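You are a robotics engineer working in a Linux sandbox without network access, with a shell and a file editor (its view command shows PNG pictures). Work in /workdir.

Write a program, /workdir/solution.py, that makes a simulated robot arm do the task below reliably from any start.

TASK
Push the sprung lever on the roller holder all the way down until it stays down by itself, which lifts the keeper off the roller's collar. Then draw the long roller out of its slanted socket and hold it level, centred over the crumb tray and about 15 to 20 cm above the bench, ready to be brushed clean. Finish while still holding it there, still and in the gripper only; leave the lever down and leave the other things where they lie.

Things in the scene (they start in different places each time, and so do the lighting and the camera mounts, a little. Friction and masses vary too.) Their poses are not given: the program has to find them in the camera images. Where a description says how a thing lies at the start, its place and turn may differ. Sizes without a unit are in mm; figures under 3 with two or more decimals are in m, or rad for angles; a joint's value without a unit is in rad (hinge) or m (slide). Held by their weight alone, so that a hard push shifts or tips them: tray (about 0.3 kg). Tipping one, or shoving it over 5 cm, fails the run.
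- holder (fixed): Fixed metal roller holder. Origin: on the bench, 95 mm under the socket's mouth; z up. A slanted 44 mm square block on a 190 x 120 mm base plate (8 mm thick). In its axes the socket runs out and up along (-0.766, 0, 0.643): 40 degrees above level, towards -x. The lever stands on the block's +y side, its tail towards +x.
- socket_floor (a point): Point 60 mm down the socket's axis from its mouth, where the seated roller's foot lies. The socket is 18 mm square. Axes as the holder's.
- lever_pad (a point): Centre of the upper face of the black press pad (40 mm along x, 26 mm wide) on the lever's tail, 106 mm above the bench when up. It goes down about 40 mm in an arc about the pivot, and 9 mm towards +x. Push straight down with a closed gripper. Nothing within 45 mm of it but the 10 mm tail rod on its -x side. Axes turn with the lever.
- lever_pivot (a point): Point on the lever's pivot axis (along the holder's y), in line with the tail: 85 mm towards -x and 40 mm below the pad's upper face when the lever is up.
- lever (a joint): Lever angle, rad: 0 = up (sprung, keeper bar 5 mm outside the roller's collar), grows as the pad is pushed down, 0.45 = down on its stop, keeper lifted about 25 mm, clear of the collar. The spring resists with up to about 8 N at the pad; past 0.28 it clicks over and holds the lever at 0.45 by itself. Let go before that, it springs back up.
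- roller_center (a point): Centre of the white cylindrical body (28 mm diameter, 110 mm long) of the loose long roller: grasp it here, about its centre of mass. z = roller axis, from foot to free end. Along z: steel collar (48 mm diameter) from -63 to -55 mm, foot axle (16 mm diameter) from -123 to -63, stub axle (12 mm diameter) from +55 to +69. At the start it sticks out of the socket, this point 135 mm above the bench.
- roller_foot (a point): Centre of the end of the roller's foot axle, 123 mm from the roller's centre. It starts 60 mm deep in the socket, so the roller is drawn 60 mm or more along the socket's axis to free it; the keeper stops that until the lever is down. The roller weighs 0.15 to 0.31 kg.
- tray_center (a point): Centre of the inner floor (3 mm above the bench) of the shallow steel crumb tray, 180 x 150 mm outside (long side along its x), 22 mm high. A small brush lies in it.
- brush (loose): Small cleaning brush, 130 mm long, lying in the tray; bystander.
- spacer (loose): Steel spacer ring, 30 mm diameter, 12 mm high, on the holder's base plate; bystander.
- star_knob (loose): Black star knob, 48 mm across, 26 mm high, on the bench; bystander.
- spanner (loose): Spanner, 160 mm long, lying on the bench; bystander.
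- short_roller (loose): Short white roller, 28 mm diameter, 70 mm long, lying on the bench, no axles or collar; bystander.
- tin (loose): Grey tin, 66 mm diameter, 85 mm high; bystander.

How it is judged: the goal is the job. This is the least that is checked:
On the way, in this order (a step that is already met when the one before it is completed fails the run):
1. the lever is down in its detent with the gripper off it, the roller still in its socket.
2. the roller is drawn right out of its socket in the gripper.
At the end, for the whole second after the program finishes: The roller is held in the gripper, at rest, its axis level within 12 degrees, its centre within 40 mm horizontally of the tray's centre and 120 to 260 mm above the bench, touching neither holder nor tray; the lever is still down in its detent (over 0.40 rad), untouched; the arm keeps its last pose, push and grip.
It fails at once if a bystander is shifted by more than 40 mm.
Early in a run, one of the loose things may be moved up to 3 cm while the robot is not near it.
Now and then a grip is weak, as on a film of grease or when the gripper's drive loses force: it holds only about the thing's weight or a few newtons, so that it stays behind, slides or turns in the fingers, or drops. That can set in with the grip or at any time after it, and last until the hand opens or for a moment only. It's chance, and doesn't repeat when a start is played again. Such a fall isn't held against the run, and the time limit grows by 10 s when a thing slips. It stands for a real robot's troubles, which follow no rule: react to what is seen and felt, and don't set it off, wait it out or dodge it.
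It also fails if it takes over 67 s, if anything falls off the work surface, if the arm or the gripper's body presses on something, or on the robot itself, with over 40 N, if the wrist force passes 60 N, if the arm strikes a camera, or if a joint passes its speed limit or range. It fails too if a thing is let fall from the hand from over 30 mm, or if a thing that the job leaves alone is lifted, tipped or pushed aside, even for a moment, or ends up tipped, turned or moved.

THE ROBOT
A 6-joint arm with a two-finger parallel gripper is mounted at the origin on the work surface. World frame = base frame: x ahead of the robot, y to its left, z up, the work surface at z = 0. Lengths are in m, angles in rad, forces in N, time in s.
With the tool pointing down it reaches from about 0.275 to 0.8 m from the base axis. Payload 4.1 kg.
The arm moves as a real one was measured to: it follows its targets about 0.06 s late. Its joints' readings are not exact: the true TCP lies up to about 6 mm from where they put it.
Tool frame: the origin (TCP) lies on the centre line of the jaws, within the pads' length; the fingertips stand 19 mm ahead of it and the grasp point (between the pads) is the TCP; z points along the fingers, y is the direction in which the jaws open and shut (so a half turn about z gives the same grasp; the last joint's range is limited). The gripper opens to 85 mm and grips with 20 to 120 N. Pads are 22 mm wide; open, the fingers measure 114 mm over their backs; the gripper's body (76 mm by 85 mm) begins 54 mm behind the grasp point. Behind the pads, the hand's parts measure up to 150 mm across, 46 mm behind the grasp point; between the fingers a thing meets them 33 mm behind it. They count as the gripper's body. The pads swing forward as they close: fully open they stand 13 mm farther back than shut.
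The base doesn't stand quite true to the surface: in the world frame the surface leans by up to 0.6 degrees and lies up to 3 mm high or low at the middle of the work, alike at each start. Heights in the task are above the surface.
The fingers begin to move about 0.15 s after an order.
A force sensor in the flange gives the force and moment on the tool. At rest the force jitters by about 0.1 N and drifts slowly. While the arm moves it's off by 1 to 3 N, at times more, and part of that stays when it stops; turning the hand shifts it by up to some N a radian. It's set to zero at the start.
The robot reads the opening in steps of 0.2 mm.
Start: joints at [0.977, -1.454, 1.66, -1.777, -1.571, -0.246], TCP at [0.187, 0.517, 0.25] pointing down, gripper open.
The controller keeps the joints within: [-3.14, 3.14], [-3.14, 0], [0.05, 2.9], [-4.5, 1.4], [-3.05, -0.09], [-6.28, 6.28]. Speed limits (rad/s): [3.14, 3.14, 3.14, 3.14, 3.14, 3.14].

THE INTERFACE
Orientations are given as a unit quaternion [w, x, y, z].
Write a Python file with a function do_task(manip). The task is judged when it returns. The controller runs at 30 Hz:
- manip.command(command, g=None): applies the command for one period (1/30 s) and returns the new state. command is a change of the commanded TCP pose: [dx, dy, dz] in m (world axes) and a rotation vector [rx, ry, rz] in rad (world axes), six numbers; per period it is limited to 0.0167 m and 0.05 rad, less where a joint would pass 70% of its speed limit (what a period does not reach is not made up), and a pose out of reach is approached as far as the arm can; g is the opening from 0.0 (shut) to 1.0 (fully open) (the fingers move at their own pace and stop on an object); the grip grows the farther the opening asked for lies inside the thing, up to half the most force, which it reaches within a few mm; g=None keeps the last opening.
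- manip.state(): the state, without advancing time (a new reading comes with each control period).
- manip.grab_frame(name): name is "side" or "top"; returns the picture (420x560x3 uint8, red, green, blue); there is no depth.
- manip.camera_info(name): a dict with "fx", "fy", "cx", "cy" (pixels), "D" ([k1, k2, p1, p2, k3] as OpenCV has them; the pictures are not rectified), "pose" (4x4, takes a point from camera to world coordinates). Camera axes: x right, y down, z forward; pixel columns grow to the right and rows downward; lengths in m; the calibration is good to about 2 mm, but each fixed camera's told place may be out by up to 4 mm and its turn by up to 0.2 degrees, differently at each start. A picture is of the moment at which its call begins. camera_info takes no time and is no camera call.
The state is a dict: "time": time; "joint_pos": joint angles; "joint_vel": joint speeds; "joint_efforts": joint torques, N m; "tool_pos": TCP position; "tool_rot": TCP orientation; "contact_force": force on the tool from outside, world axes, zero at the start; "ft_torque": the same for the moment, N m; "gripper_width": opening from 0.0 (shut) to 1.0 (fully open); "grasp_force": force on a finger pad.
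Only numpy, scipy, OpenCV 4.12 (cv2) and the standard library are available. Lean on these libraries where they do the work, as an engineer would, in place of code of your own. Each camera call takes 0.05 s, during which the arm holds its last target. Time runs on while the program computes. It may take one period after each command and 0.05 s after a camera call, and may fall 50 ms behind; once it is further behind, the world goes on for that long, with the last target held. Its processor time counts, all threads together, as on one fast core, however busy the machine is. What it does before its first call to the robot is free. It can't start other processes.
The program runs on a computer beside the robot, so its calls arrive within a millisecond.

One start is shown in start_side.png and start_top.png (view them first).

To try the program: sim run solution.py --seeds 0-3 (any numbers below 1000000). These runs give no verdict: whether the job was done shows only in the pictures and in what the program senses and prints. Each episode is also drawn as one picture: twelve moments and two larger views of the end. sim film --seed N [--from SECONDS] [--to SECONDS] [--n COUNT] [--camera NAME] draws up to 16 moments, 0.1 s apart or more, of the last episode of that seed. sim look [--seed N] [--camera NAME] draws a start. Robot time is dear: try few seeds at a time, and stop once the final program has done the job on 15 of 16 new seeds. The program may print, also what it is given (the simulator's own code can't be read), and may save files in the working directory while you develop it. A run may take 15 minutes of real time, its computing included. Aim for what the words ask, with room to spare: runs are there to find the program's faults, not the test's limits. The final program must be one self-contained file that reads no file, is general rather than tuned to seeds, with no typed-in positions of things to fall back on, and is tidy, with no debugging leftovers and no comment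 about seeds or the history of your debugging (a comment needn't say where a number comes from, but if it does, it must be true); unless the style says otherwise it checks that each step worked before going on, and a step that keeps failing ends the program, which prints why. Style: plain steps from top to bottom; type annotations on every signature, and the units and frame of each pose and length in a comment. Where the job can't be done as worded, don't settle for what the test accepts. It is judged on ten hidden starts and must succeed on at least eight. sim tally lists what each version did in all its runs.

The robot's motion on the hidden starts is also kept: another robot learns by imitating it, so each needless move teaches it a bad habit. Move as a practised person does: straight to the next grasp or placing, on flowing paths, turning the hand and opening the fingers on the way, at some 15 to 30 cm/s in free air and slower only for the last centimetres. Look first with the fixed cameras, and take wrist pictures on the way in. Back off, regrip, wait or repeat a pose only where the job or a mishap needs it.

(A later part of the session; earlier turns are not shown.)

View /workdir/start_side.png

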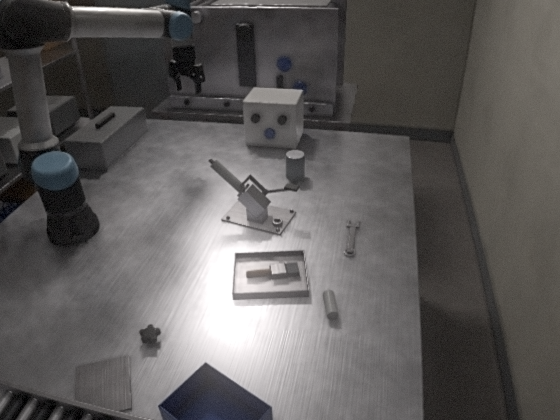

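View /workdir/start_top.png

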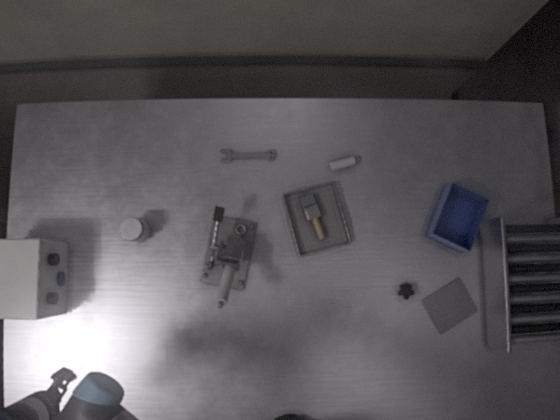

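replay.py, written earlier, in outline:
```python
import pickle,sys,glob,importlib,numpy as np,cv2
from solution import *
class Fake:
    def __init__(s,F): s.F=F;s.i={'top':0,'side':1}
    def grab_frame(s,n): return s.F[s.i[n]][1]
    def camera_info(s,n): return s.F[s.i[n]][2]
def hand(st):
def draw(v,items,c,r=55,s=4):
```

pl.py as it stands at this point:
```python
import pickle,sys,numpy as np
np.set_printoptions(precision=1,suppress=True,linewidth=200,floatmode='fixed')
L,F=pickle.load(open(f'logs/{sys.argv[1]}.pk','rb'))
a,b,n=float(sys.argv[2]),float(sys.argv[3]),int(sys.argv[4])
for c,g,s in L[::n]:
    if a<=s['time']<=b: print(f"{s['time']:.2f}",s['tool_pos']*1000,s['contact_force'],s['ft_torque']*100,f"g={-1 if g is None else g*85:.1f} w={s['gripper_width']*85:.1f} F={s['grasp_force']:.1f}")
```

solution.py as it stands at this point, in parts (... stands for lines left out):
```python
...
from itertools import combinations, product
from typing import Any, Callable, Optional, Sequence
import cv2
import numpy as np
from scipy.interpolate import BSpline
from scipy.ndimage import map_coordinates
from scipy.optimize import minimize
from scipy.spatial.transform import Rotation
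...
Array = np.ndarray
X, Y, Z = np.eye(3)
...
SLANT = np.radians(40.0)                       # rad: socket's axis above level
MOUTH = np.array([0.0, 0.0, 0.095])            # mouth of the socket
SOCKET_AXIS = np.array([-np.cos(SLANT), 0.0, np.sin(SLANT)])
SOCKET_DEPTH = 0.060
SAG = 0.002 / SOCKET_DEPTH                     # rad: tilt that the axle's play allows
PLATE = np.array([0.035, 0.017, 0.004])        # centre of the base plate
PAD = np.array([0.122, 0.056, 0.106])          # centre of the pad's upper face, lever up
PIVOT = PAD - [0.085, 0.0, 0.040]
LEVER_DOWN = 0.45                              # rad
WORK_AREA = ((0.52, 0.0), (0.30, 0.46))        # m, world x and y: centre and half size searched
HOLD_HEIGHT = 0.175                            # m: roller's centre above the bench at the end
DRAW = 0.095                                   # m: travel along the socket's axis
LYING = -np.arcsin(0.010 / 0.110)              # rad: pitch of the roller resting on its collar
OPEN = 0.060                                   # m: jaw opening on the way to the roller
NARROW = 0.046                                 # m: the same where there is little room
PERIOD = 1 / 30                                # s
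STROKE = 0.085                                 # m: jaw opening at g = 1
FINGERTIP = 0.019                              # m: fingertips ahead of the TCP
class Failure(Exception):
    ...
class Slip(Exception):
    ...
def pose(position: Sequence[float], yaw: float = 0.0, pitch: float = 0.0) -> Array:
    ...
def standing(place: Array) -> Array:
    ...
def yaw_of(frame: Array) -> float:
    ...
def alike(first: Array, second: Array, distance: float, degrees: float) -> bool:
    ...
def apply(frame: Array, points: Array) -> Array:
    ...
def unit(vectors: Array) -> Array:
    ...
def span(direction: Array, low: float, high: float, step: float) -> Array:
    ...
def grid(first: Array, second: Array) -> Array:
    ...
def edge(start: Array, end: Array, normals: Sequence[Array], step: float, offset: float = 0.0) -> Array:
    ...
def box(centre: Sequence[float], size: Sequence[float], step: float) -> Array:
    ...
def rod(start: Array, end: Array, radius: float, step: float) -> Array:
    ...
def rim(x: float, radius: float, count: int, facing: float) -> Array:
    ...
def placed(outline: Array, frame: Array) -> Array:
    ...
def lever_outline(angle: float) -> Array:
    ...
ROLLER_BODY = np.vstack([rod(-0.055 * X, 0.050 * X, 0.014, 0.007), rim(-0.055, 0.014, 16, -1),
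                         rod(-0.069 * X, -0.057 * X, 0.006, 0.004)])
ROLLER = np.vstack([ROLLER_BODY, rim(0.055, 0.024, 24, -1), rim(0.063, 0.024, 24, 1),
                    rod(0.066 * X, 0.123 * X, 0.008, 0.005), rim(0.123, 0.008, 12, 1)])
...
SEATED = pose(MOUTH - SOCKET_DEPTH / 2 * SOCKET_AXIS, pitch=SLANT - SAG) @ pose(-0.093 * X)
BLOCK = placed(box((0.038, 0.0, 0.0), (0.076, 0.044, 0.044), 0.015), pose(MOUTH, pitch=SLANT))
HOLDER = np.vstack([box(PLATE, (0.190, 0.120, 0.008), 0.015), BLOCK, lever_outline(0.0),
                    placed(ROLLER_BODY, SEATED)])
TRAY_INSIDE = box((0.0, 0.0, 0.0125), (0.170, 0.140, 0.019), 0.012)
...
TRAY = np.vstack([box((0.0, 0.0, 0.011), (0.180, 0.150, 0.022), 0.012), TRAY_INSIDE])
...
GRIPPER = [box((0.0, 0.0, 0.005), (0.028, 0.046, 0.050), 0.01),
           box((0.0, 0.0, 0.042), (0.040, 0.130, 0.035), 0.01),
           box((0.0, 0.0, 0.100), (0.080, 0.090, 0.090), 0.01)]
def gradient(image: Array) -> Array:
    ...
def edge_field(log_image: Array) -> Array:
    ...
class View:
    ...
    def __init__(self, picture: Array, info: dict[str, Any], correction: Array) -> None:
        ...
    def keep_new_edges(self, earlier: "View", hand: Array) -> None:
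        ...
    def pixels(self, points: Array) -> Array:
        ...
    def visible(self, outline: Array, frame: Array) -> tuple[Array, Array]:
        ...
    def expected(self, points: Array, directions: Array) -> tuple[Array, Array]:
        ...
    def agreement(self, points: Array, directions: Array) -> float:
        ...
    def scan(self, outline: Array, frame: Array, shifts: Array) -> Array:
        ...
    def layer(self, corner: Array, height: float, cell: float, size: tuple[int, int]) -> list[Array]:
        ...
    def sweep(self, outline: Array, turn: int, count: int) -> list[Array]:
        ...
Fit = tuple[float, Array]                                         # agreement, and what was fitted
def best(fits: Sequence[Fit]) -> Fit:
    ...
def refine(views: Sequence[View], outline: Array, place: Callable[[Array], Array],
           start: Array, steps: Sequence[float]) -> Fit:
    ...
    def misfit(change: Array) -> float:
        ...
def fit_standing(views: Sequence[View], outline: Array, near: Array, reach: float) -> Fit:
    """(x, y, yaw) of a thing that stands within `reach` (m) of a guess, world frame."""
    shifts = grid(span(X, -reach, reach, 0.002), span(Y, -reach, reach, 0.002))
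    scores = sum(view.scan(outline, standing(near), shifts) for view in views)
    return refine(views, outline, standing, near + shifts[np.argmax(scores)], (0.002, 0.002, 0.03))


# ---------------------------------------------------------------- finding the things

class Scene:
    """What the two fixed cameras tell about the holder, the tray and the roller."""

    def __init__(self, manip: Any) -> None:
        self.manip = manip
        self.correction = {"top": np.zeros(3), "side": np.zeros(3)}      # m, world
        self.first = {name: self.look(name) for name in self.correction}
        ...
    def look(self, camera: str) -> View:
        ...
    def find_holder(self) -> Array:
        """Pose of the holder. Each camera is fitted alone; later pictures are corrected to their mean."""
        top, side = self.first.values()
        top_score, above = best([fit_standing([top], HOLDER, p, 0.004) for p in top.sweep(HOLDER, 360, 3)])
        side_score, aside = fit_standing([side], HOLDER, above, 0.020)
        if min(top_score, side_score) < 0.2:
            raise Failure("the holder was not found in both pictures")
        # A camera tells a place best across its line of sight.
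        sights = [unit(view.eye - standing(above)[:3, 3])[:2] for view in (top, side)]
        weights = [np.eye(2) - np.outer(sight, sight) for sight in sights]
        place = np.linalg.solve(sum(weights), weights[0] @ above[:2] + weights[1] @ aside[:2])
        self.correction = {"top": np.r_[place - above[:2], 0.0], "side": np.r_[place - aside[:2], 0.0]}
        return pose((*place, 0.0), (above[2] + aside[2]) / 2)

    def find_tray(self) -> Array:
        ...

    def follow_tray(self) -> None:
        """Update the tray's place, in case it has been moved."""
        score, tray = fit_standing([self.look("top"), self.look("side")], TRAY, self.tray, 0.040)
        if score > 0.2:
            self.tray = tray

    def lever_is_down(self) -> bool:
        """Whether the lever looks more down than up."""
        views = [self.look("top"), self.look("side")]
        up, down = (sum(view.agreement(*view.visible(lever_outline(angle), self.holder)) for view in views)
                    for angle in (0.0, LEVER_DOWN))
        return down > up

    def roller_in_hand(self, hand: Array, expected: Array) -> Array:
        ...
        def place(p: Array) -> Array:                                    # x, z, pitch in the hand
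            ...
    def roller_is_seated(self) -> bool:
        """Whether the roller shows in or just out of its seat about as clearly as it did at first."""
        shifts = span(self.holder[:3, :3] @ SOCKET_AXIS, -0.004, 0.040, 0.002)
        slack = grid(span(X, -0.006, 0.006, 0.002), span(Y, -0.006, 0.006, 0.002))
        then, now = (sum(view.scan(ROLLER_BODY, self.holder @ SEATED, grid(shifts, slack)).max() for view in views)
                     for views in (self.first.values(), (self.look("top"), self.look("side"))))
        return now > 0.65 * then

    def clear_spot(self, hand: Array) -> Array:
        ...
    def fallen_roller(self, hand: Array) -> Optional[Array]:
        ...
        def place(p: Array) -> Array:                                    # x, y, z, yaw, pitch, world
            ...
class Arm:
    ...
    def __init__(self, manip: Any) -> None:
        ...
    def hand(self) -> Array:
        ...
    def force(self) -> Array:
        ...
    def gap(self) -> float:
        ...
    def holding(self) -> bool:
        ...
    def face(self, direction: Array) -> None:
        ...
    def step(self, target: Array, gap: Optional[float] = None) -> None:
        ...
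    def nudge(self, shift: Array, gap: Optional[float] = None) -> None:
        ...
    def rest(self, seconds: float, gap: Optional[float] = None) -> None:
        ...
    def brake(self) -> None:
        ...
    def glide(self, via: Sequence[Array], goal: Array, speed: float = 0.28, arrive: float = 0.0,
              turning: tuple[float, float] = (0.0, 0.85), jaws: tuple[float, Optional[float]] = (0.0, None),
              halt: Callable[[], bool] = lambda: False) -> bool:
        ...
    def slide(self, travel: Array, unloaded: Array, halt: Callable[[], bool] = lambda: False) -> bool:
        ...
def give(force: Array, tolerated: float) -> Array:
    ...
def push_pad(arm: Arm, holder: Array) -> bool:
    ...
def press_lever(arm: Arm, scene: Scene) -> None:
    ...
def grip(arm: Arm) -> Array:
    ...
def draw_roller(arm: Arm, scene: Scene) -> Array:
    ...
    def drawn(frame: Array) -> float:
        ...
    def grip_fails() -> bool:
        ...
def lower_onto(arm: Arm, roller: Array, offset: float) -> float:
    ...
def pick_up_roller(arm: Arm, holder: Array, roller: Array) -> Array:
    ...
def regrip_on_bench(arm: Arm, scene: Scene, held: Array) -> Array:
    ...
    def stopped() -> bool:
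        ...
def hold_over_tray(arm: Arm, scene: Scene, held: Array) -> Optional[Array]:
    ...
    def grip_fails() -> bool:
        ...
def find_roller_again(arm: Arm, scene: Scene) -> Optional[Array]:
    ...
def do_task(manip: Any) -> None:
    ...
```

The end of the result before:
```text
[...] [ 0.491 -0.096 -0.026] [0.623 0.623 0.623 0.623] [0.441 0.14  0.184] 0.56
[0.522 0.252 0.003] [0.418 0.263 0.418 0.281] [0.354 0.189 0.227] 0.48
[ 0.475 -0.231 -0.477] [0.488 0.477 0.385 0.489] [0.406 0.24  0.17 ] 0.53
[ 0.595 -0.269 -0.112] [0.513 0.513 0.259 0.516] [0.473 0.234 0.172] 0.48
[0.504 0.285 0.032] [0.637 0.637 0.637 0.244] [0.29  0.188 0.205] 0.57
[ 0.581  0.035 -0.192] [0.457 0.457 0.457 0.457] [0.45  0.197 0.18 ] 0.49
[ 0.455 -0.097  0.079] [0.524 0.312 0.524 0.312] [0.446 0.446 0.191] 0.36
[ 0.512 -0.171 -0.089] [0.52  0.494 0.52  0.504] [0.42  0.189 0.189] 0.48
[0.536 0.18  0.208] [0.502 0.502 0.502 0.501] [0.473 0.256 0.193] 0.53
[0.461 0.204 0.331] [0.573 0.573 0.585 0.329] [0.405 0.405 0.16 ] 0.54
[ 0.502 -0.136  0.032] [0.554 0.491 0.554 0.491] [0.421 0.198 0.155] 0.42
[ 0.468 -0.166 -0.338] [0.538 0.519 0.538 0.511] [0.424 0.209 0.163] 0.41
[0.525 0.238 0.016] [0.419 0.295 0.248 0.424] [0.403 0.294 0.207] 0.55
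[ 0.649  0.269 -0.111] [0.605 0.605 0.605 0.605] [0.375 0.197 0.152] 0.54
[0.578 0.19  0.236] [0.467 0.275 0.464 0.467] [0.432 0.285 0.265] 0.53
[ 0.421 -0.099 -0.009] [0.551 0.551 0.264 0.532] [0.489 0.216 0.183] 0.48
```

```bash
cd /workdir; python3 - <<'E'
s=open('solution.py').read()
a=s.index("        score, tray = fit_standing([self.look(\"top\")");b=s.index("    def lever_is_down")
s=s[:a]+'''        across = span(Y, -0.050, 0.050, 0.002)
        shifts = grid(span(X, -0.050, 0.050, 0.002), across)
        scores = np.mean([self.look(name).scan(TRAY, standing(self.tray), shifts) for name in self.first], axis=0)
        if scores.max() > 0.2:
            # Smoothing centres the fit between the two sides of the thin walls and their shadows.
            self.tray = self.tray + shifts[np.argmax(cv2.GaussianBlur(scores.reshape(-1, len(across)), (0, 0), 3))]

'''+s[b:]
open('solution.py','w').write(s)
E
python3 - <<'E'
from replay import *
ims=[]
for f in sorted(glob.glob('logs/*.pk')):
    L,F=pickle.load(open(f,'rb'));m=Fake(F);sc=Scene(m);t=sc.tray
    i=[i for i in range(2,len(F)-1) if F[i][0]=='top' and F[i+1][0]=='side'][0]
    sc.follow_tray();a=sc.tray;sc.tray=t+[.02,-.02,0];m.i={'top':i,'side':i+1};sc.follow_tray()
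    print(f,((a-t)[:2]*1000).round(),((sc.tray-a)[:2]*1000).round())
    m.i={'top':0,'side':1};ims.append(draw(sc.look('top'),[(TRAY[-len(TRAY_INSIDE):],standing(sc.tray))],[*t[:2],0],r=48,s=3))
sheet(ims,6)
E
```

View /workdir/pics/z.png

```text
logs/452568.pk [0. 2.] [-2.  0.]
logs/455216.pk [ 0. -4.] [ 2. -2.]
logs/455848.pk [ 0. -2.] [0. 0.]
logs/460096.pk [0. 4.] [0. 0.]
logs/462295.pk [-2.  0.] [-2.  0.]
logs/464159.pk [ 2. -4.] [0. 0.]
logs/464286.pk [0. 2.] [-2. -2.]
logs/464882.pk [ 4. -2.] [ 0. -2.]
logs/465008.pk [-8.  2.] [ 0. -2.]
logs/469069.pk [0. 4.] [0. 0.]
logs/470321.pk [4. 0.] [ 0. -2.]
logs/477158.pk [-2.  0.] [0. 0.]
logs/477174.pk [-2.  0.] [-2.  0.]
logs/478140.pk [ 4. -2.] [-2. -2.]
logs/486118.pk [-2.  4.] [-2. -2.]
logs/486193.pk [-2.  2.] [ 0. -2.]
logs/486487.pk [-2. -2.] [-2. -8.]
logs/486915.pk [0. 0.] [0. 0.]
logs/489285.pk [-4. -4.] [ -2. -14.]
logs/492206.pk [-2.  0.] [0. 0.]
logs/492512.pk [ 0. -4.] [0. 0.]
```

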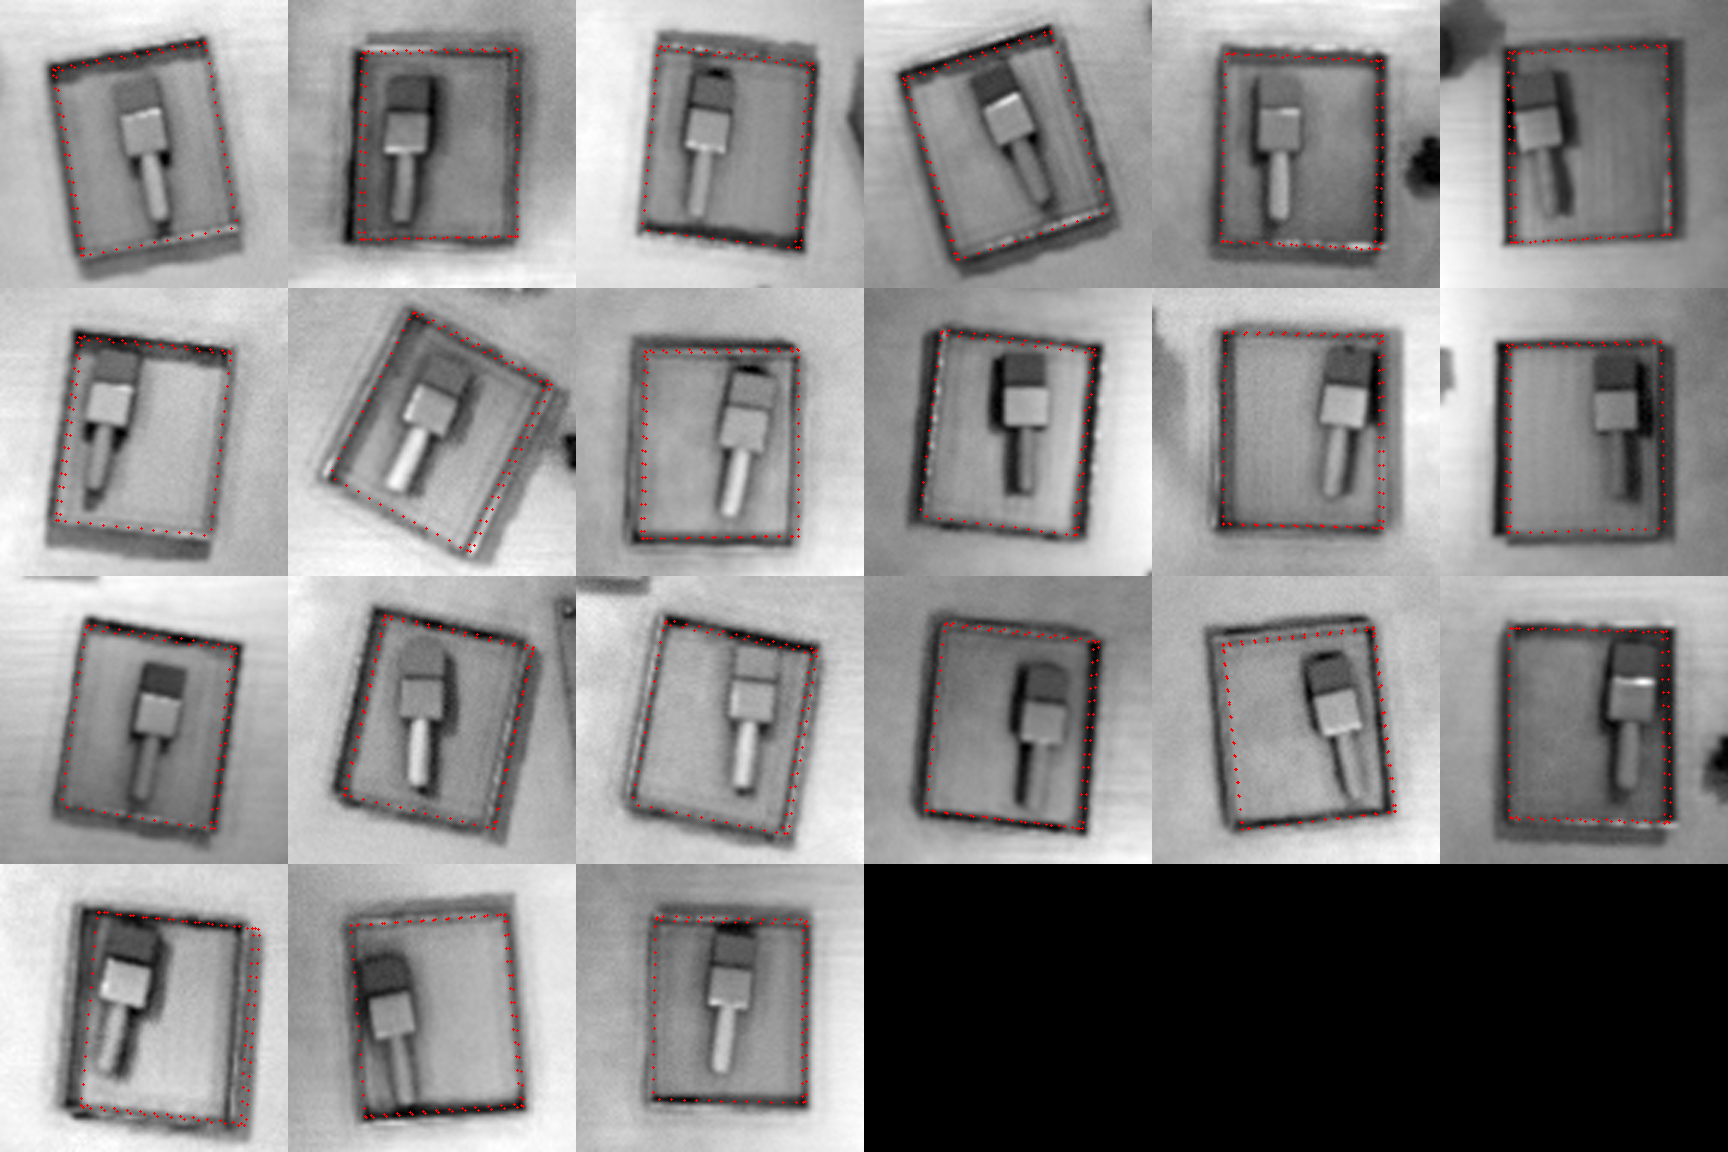

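```bash
cd /workdir; python3 - <<'E'
s=open('solution.py').read()
a=s.index("        top_score, above = best(");b=s.index("        # A camera tells")
s=s[:a]+'''        fits = []
        for guess in top.sweep(HOLDER, 360, 4):
            top_score, above = fit_standing([top], HOLDER, guess, 0.004)
            side_score, aside = fit_standing([side], HOLDER, above, 0.020)
            fits.append(((top_score + side_score) / 2, np.array([above, aside])))
        score, (above, aside) = best(fits)
        if score < 0.25:
            raise Failure("the holder was not found")
'''+s[b:]
open('solution.py','w').write(s)
E
cat > off_part.py <<'E'

_fh=Scene.find_holder
def _off(s):
    h=_fh(s);k=1 if h[1,3]>0 else -1
    return h@pose([.006*k,.008*k,0],.03*k)
Scene.find_holder=_off
E
cat solution.py off_part.py trace_part.py log_part.py > dev.py; sim run dev.py --seeds 2-3 | grep -v drawn; python3 pl.py 478140 6.2 9 3 | cut -c1-130
```

```text
seed 2: ran (12.97 s, 0.23 s of it while the program computed)
  peaks (forces smoothed over 0.04 s; joint_speed as a share of its limit): {'wrist_N': 14.81, 'joint_speed': 0.56}
  printed:
    0.2 find_holder [563. 111.   0.] yaw -21 pitch -0.0
    0.3 find_tray [ 0.476 -0.231 -0.476]
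    8.6 roller_in_hand [-5.  0. -4.] yaw -0 pitch 4.3
    8.7 follow_tray [ 0.48  -0.233 -0.476]
    11.3 roller_in_hand [-10.  -0. -10.] yaw -0 pitch 3.0
    11.6 roller_in_hand [-10.  -0. -10.] yaw -0 pitch 3.0
    Stopped: the lever has come up again.
    log 464882
seed 3: ran (12.93 s, 0.33 s of it while the program computed)
  peaks (forces smoothed over 0.04 s; joint_speed as a share of its limit): {'wrist_N': 15.62, 'joint_speed': 0.56}
  printed:
    0.3 find_holder [ 580. -183.    0.] yaw 7 pitch -0.0
    0.4 find_tray [ 0.581  0.035 -0.196]
    9.3 roller_in_hand [ 7. -0. -2.] yaw 0 pitch -2.1
    9.4 follow_tray [ 0.585  0.033 -0.196]
    11.6 roller_in_hand [ 5. -0. -2.] yaw -0 pitch -1.0
    Done: the roller is held level over the tray and the lever is down.
    log 478140
2 run
6.22 [ 585.7 -180.8  198.6] [-0.7 -1.5 -0.9] [   7.6 -101.9   -0.4] g=60.0 w=60.0 F=0.0
6.32 [ 568.0 -184.1  179.6] [-0.8 -1.1 -1.7] [  8.7 -99.6   0.9] g=60.0 w=60.0 F=0.0
6.42 [ 553.2 -186.2  162.4] [ 0.2 -1.1 -1.8] [  8.4 -98.4  -0.8] g=60.0 w=60.0 F=0.0
6.52 [ 542.3 -187.6  148.8] [-0.9 -1.7 -1.7] [ 10.4 -98.2   0.1] g=60.0 w=60.0 F=0.0
6.62 [ 534.7 -188.5  139.1] [ 0.1 -1.1 -0.9] [   9.9 -101.2    1.1] g=60.0 w=60.0 F=0.0
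6.72 [ 530.6 -189.0  133.8] [-0.5 -1.3 -1.8] [  10.0 -100.5   -0.1] g=60.0 w=60.0 F=0.0
6.82 [ 530.1 -189.1  133.0] [ 0.1 -1.6 -0.7] [  10.3 -100.0   -0.0] g=46.0 w=60.0 F=0.0
6.92 [ 530.1 -189.2  133.1] [ 0.2 -1.5 -1.1] [ 10.0 -98.9  -0.0] g=43.0 w=54.2 F=0.0
7.02 [ 530.2 -189.1  133.1] [-0.2 -0.0  0.0] [ 45.2 -83.7 -23.8] g=38.5 w=45.1 F=0.9
7.12 [ 530.1 -188.2  133.2] [-1.6 11.1  3.8] [ 266.9   11.0 -185.3] g=37.0 w=40.7 F=6.4
7.22 [ 529.9 -186.5  133.2] [-1.3  9.7  3.6] [ 239.3    8.9 -168.3] g=37.0 w=37.2 F=5.9
7.32 [ 529.8 -185.8  133.2] [-1.0  4.0  1.3] [122.7 -42.2 -82.7] g=37.0 w=37.0 F=2.9
7.42 [ 529.7 -185.5  133.2] [-0.6  2.4  0.6] [ 89.2 -63.0 -58.6] g=37.0 w=37.0 F=2.0
7.52 [ 529.7 -185.3  133.1] [-0.3  1.3  0.1] [ 71.1 -69.7 -42.5] g=32.5 w=37.0 F=1.6
7.62 [ 529.6 -184.9  133.1] [-1.4  8.4  2.7] [ 214.9  -18.2 -148.6] g=29.5 w=34.7 F=5.1
7.72 [ 529.5 -183.4  133.2] [-2.2 14.9  5.3] [ 346.2   31.9 -247.2] g=28.0 w=30.2 F=8.5
7.82 [ 529.4 -182.3  133.2] [-1.0  5.0  1.9] [145.5 -38.4 -99.4] g=23.5 w=29.5 F=3.5
7.92 [ 529.3 -181.5  133.3] [-0.1  6.8  3.8] [203.2 -24.2 -77.9] g=19.0 w=26.9 F=58.0
8.02 [ 529.3 -181.1  133.4] [0.3 4.7 2.7] [157.2 -46.7 -57.9] g=-1.0 w=26.8 F=57.8
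8.12 [ 529.2 -180.8  133.7] [ 4.5  3.8 -2.2] [ 147.9 -196.3  -51.2] g=-1.0 w=26.8 F=57.6
8.22 [ 527.2 -180.9  135.2] [ 2.4  2.1 -3.5] [  98.1 -175.4  -32.7] g=-1.0 w=26.8 F=57.5
8.32 [ 522.7 -181.6  138.9] [ 1.1  0.2 -3.6] [  63.0 -154.9  -18.6] g=-1.0 w=26.8 F=57.5
8.42 [ 515.5 -182.6  144.9] [ 0.5 -1.2 -4.4] [  32.1 -147.4   -6.6] g=-1.0 w=26.6 F=57.4
8.52 [ 506.0 -183.9  153.0] [ 1.5 -1.6 -3.8] [  14.6 -141.8    1.0] g=-1.0 w=26.6 F=57.4
8.62 [ 494.9 -185.4  162.4] [ 0.0 -1.4 -3.8] [  12.0 -138.8    0.4] g=-1.0 w=26.6 F=57.4
8.72 [ 483.7 -186.8  171.9] [-0.2 -1.5 -4.3] [  13.9 -132.9    0.5] g=-1.0 w=26.6 F=57.4
8.82 [ 473.6 -188.1  180.5] [-0.0 -1.5 -3.9] [  13.8 -128.9    0.1] g=-1.0 w=26.6 F=57.4
8.92 [ 465.7 -189.1  187.2] [-0.1 -1.9 -3.6] [  14.3 -128.8    1.5] g=-1.0 w=26.6 F=57.4
```

```bash
cd /workdir; python3 - <<'E'
s=open('solution.py').read()
a="""        up, down = (sum(view.agreement(*view.visible(lever_outline(angle), self.holder)) for view in views)
"""
assert a in s
s=s.replace(a,"""        up, down = (sum(view.scan(lever_outline(angle), self.holder, SLACK).max() for view in views)
""")
s=s.replace("        slack = grid(span(X, -0.006, 0.006, 0.002), span(Y, -0.006, 0.006, 0.002))\n","").replace("grid(shifts, slack)","grid(shifts, SLACK)")
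s=s.replace("""class Scene:""","""SLACK = grid(span(X, -0.006, 0.006, 0.002), span(Y, -0.006, 0.006, 0.002))   # m, world: cameras' errors


class Scene:""").replace("finding the things\n\nSLACK","finding the things\nSLACK")
open('solution.py','w').write(s)
E
python3 - <<'E'
from replay import *
for f in sorted(glob.glob('logs/*.pk')):
    L,F=pickle.load(open(f,'rb'));m=Fake(F);sc=Scene(m);o=[]
    for i in (0,[i for i in range(len(F)-1) if F[i][0]=='top' and F[i+1][0]=='side'][-1:] [0]):
        m.i={'top':i,'side':i+1};V=[sc.look('top'),sc.look('side')]
        o.append(np.array([sum(v.scan(lever_outline(a),sc.holder,SLACK).max() for v in V) for a in (0,.45)]).round(2))
    print(f,*o)
E
sim film --seed 2 --from 11 --to 12 --n 1
```

```text
logs/452568.pk [1.29 0.7 ] [0.63 1.27]
logs/455216.pk [1.11 0.64] [0.75 1.24]
logs/455848.pk [1.16 0.74] [0.58 1.21]
logs/460096.pk [1.2  0.63] [0.56 1.25]
logs/462295.pk [1.15 0.64] [0.54 1.18]
logs/464159.pk [1.33 0.7 ] [0.66 1.36]
logs/464286.pk [1.25 0.71] [0.53 1.3 ]
logs/464882.pk [1.32 0.67] [0.51 1.4 ]
logs/465008.pk [1.26 0.82] [0.63 1.28]
logs/469069.pk [1.33 0.64] [0.42 0.63]
logs/470321.pk [1.26 0.77] [0.2  0.84]
logs/477158.pk [1.37 0.8 ] [0.56 1.33]
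logs/477174.pk [1.28 0.6 ] [0.58 1.08]
logs/478140.pk [1.22 0.7 ] [0.58 1.21]
logs/486118.pk [0.9  0.69] [0.44 0.98]
logs/486193.pk [1.27 0.74] [0.6 1.3]
logs/486487.pk [1.13 0.71] [0.65 1.25]
logs/486915.pk [1.23 0.57] [0.55 1.18]
logs/489285.pk [1.29 0.65] [0.56 1.27]
logs/492206.pk [1.24 0.54] [0.44 1.26]
logs/492512.pk [1.14 0.75] [0.34 0.66]
picture: /workdir/pics/part_1_2.png
```

```bash
cd /workdir; python3 -m pyflakes solution.py 2>/dev/null; awk 'length>120' solution.py; sim run solution.py --seeds 100-115 > final.txt; cat final.txt; sim tally | tail -2
python3 - <<'E'
import re,cv2,numpy as np
P=re.findall(r'picture: (\S+)',open('/workdir/final.txt').read())
ims=[]
for p in P:
    im=cv2.imread(p)[675:];ims.append(np.hstack([im[130:380,130:450],im[90:340,740:1020]]))
for k in range(2):
    a=ims[8*k:8*k+8];cv2.imwrite(f'/workdir/pics/end{k}.png',cv2.resize(np.vstack([np.hstack(a[i:i+2]) for i in range(0,8,2)]),None,fx=1.5,fy=1.5,interpolation=cv2.INTER_CUBIC))
E
```

View /workdir/pics/end0.png

View /workdir/pics/end1.png

```text
seed 100: ran (12.79 s, 0.33 s of it while the program computed)
  peaks (forces smoothed over 0.04 s; joint_speed as a share of its limit): {'wrist_N': 12.76, 'joint_speed': 0.54}
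  printed:
    Done: the roller is held level over the tray and the lever is down.
seed 101: ran (12.71 s, 0.44 s of it while the program computed)
  peaks (forces smoothed over 0.04 s; joint_speed as a share of its limit): {'wrist_N': 14.8, 'joint_speed': 0.57}
  printed:
    Done: the roller is held level over the tray and the lever is down.
seed 102: ran (12.09 s, 0.29 s of it while the program computed)
  peaks (forces smoothed over 0.04 s; joint_speed as a share of its limit): {'wrist_N': 13.92, 'joint_speed': 0.56}
  printed:
    Done: the roller is held level over the tray and the lever is down.
seed 103: ran (13.23 s, 0.33 s of it while the program computed)
  peaks (forces smoothed over 0.04 s; joint_speed as a share of its limit): {'wrist_N': 17.81, 'joint_speed': 0.47}
  printed:
    Done: the roller is held level over the tray and the lever is down.
seed 104: ran (12.28 s, 0.48 s of it while the program computed)
  peaks (forces smoothed over 0.04 s; joint_speed as a share of its limit): {'wrist_N': 14.11, 'joint_speed': 0.54}
  printed:
    Done: the roller is held level over the tray and the lever is down.
seed 105: ran (11.62 s, 0.33 s of it while the program computed)
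  peaks (forces smoothed over 0.04 s; joint_speed as a share of its limit): {'wrist_N': 13.44, 'joint_speed': 0.59}
  printed:
    Done: the roller is held level over the tray and the lever is down.
seed 106: ran (12.97 s, 0.41 s of it while the program computed)
  peaks (forces smoothed over 0.04 s; joint_speed as a share of its limit): {'wrist_N': 14.63, 'joint_speed': 0.56}
  printed:
    Done: the roller is held level over the tray and the lever is down.
seed 107: ran (11.79 s, 0.46 s of it while the program computed)
  peaks (forces smoothed over 0.04 s; joint_speed as a share of its limit): {'wrist_N': 13.62, 'joint_speed': 0.58}
  printed:
    Done: the roller is held level over the tray and the lever is down.
seed 108: ran (12.43 s, 0.3 s of it while the program computed)
  peaks (forces smoothed over 0.04 s; joint_speed as a share of its limit): {'wrist_N': 13.68, 'joint_speed': 0.58}
  printed:
    Done: the roller is held level over the tray and the lever is down.
seed 109: ran (12.86 s, 0.26 s of it while the program computed)
  peaks (forces smoothed over 0.04 s; joint_speed as a share of its limit): {'wrist_N': 14.41, 'joint_speed': 0.59}
  printed:
    Done: the roller is held level over the tray and the lever is down.
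seed 110: ran (12.49 s, 0.33 s of it while the program computed)
  peaks (forces smoothed over 0.04 s; joint_speed as a share of its limit): {'wrist_N': 16.12, 'joint_speed': 0.53}
  printed:
    Done: the roller is held level over the tray and the lever is down.
seed 111: ran (12.22 s, 0.35 s of it while the program computed)
  peaks (forces smoothed over 0.04 s; joint_speed as a share of its limit): {'wrist_N': 15.16, 'joint_speed': 0.6}
  printed:
    Done: the roller is held level over the tray and the lever is down.
seed 112: ran (12.14 s, 0.31 s of it while the program computed)
  peaks (forces smoothed over 0.04 s; joint_speed as a share of its limit): {'wrist_N': 14.8, 'joint_speed': 0.54}
  printed:
    Done: the roller is held level over the tray and the lever is down.
seed 113: ran (11.9 s, 0.33 s of it while the program computed)
  peaks (forces smoothed over 0.04 s; joint_speed as a share of its limit): {'wrist_N': 14.36, 'joint_speed': 0.57}
  printed:
    Done: the roller is held level over the tray and the lever is down.
seed 114: ran (12.47 s, 0.3 s of it while the program computed)
  peaks (forces smoothed over 0.04 s; joint_speed as a share of its limit): {'wrist_N': 14.45, 'joint_speed': 0.53}
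  printed:
    Done: the roller is held level over the tray and the lever is down.
seed 115: ran (15.42 s, 0.33 s of it while the program computed)
  peaks (forces smoothed over 0.04 s; joint_speed as a share of its limit): {'wrist_N': 16.52, 'joint_speed': 0.49}
  printed:
    The roller did not come out with the hand: gripping it again.
    Done: the roller is held level over the tray and the lever is down.
seed 100 drawn, picture: /workdir/pics/film_74_100.png
seed 101 drawn, picture: /workdir/pics/film_74_101.png
seed 102 drawn, picture: /workdir/pics/film_74_102.png
seed 103 drawn, picture: /workdir/pics/film_74_103.png
seed 104 drawn, picture: /workdir/pics/film_74_104.png
seed 105 drawn, picture: /workdir/pics/film_74_105.png
seed 106 drawn, picture: /workdir/pics/film_74_106.png
seed 107 drawn, picture: /workdir/pics/film_74_107.png
seed 108 drawn, picture: /workdir/pics/film_74_108.png
seed 109 drawn, picture: /workdir/pics/film_74_109.png
seed 110 drawn, picture: /workdir/pics/film_74_110.png
seed 111 drawn, picture: /workdir/pics/film_74_111.png
seed 112 drawn, picture: /workdir/pics/film_74_112.png
seed 113 drawn, picture: /workdir/pics/film_74_113.png
seed 114 drawn, picture: /workdir/pics/film_74_114.png
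seed 115 drawn, picture: /workdir/pics/film_74_115.png
16 run
version 9, dev.py: 2 runs, on seeds 2-3; peak wrist force 16 N, highest fall 0 mm, largest shift of a thing to be left alone 0 mm
version 10, solution.py as it stands: 16 runs, on seeds 100-115; peak wrist force 18 N, highest fall 0 mm, largest shift of a thing to be left alone 0 mm
```

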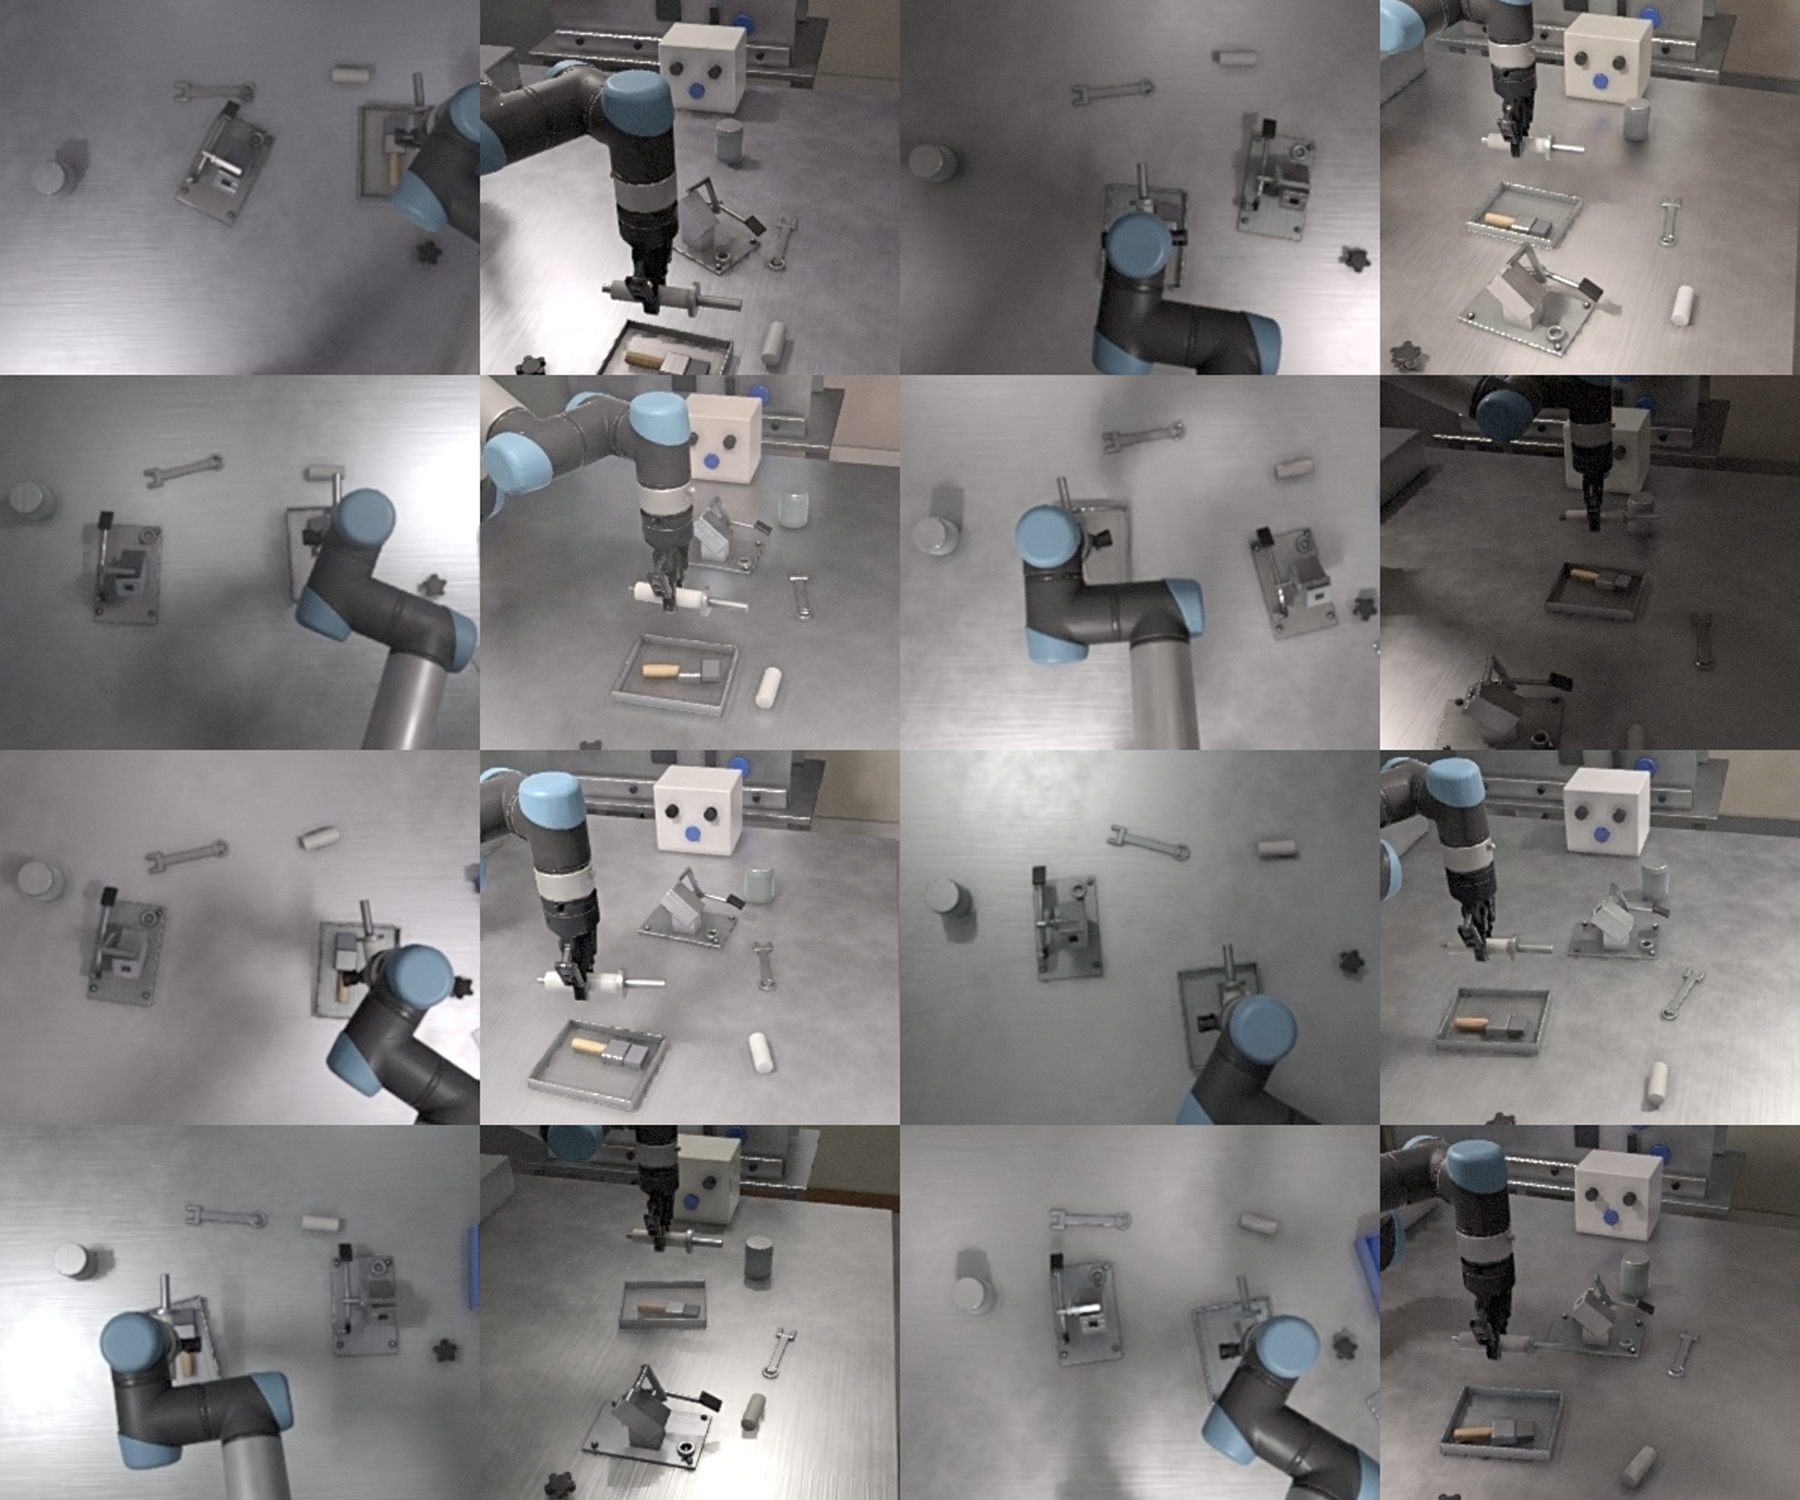

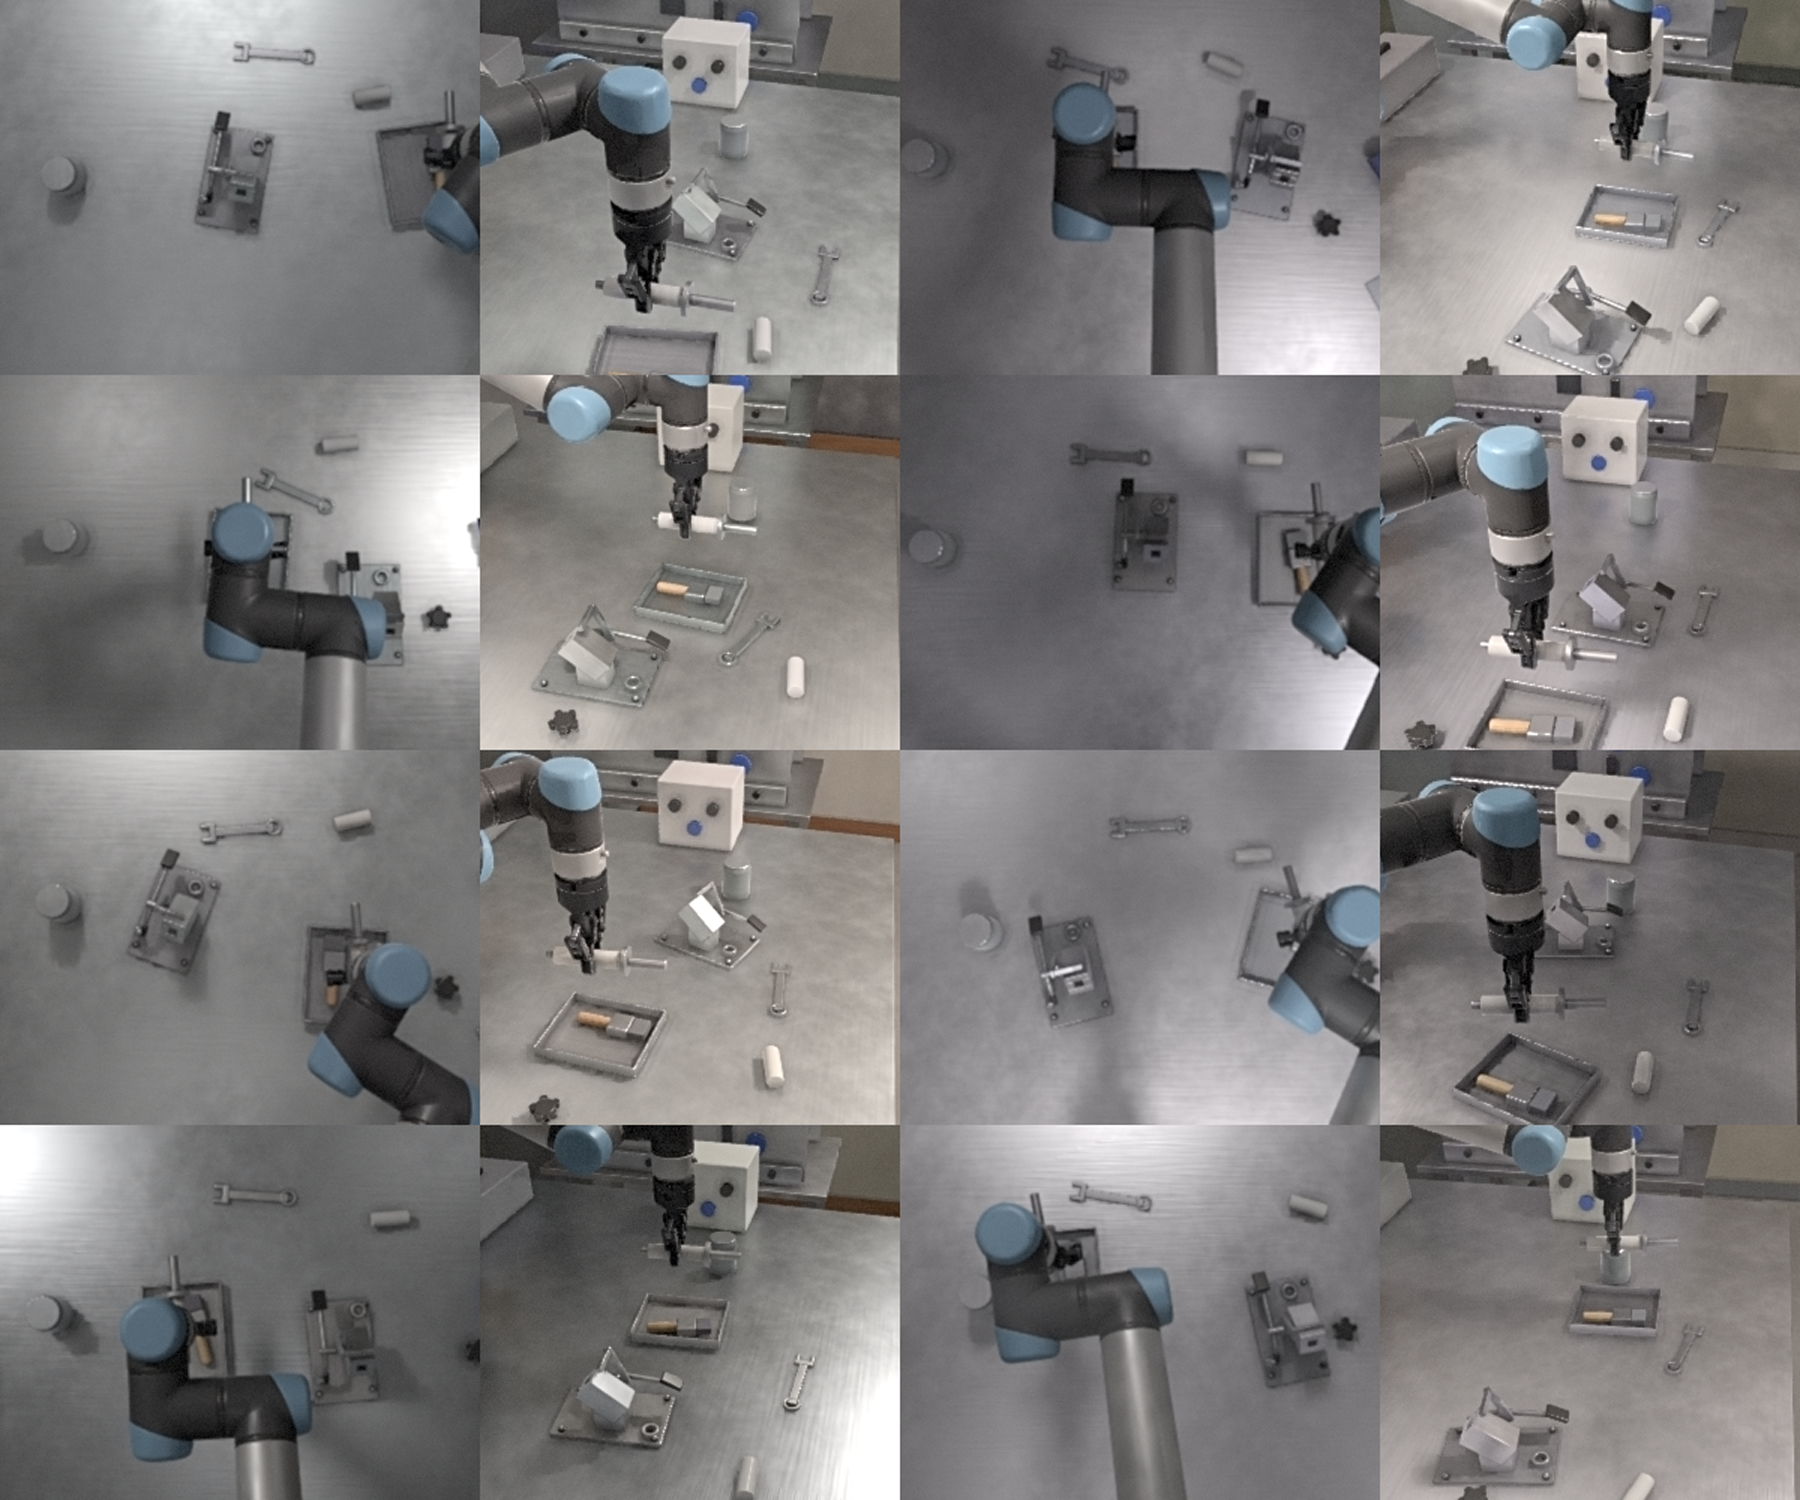

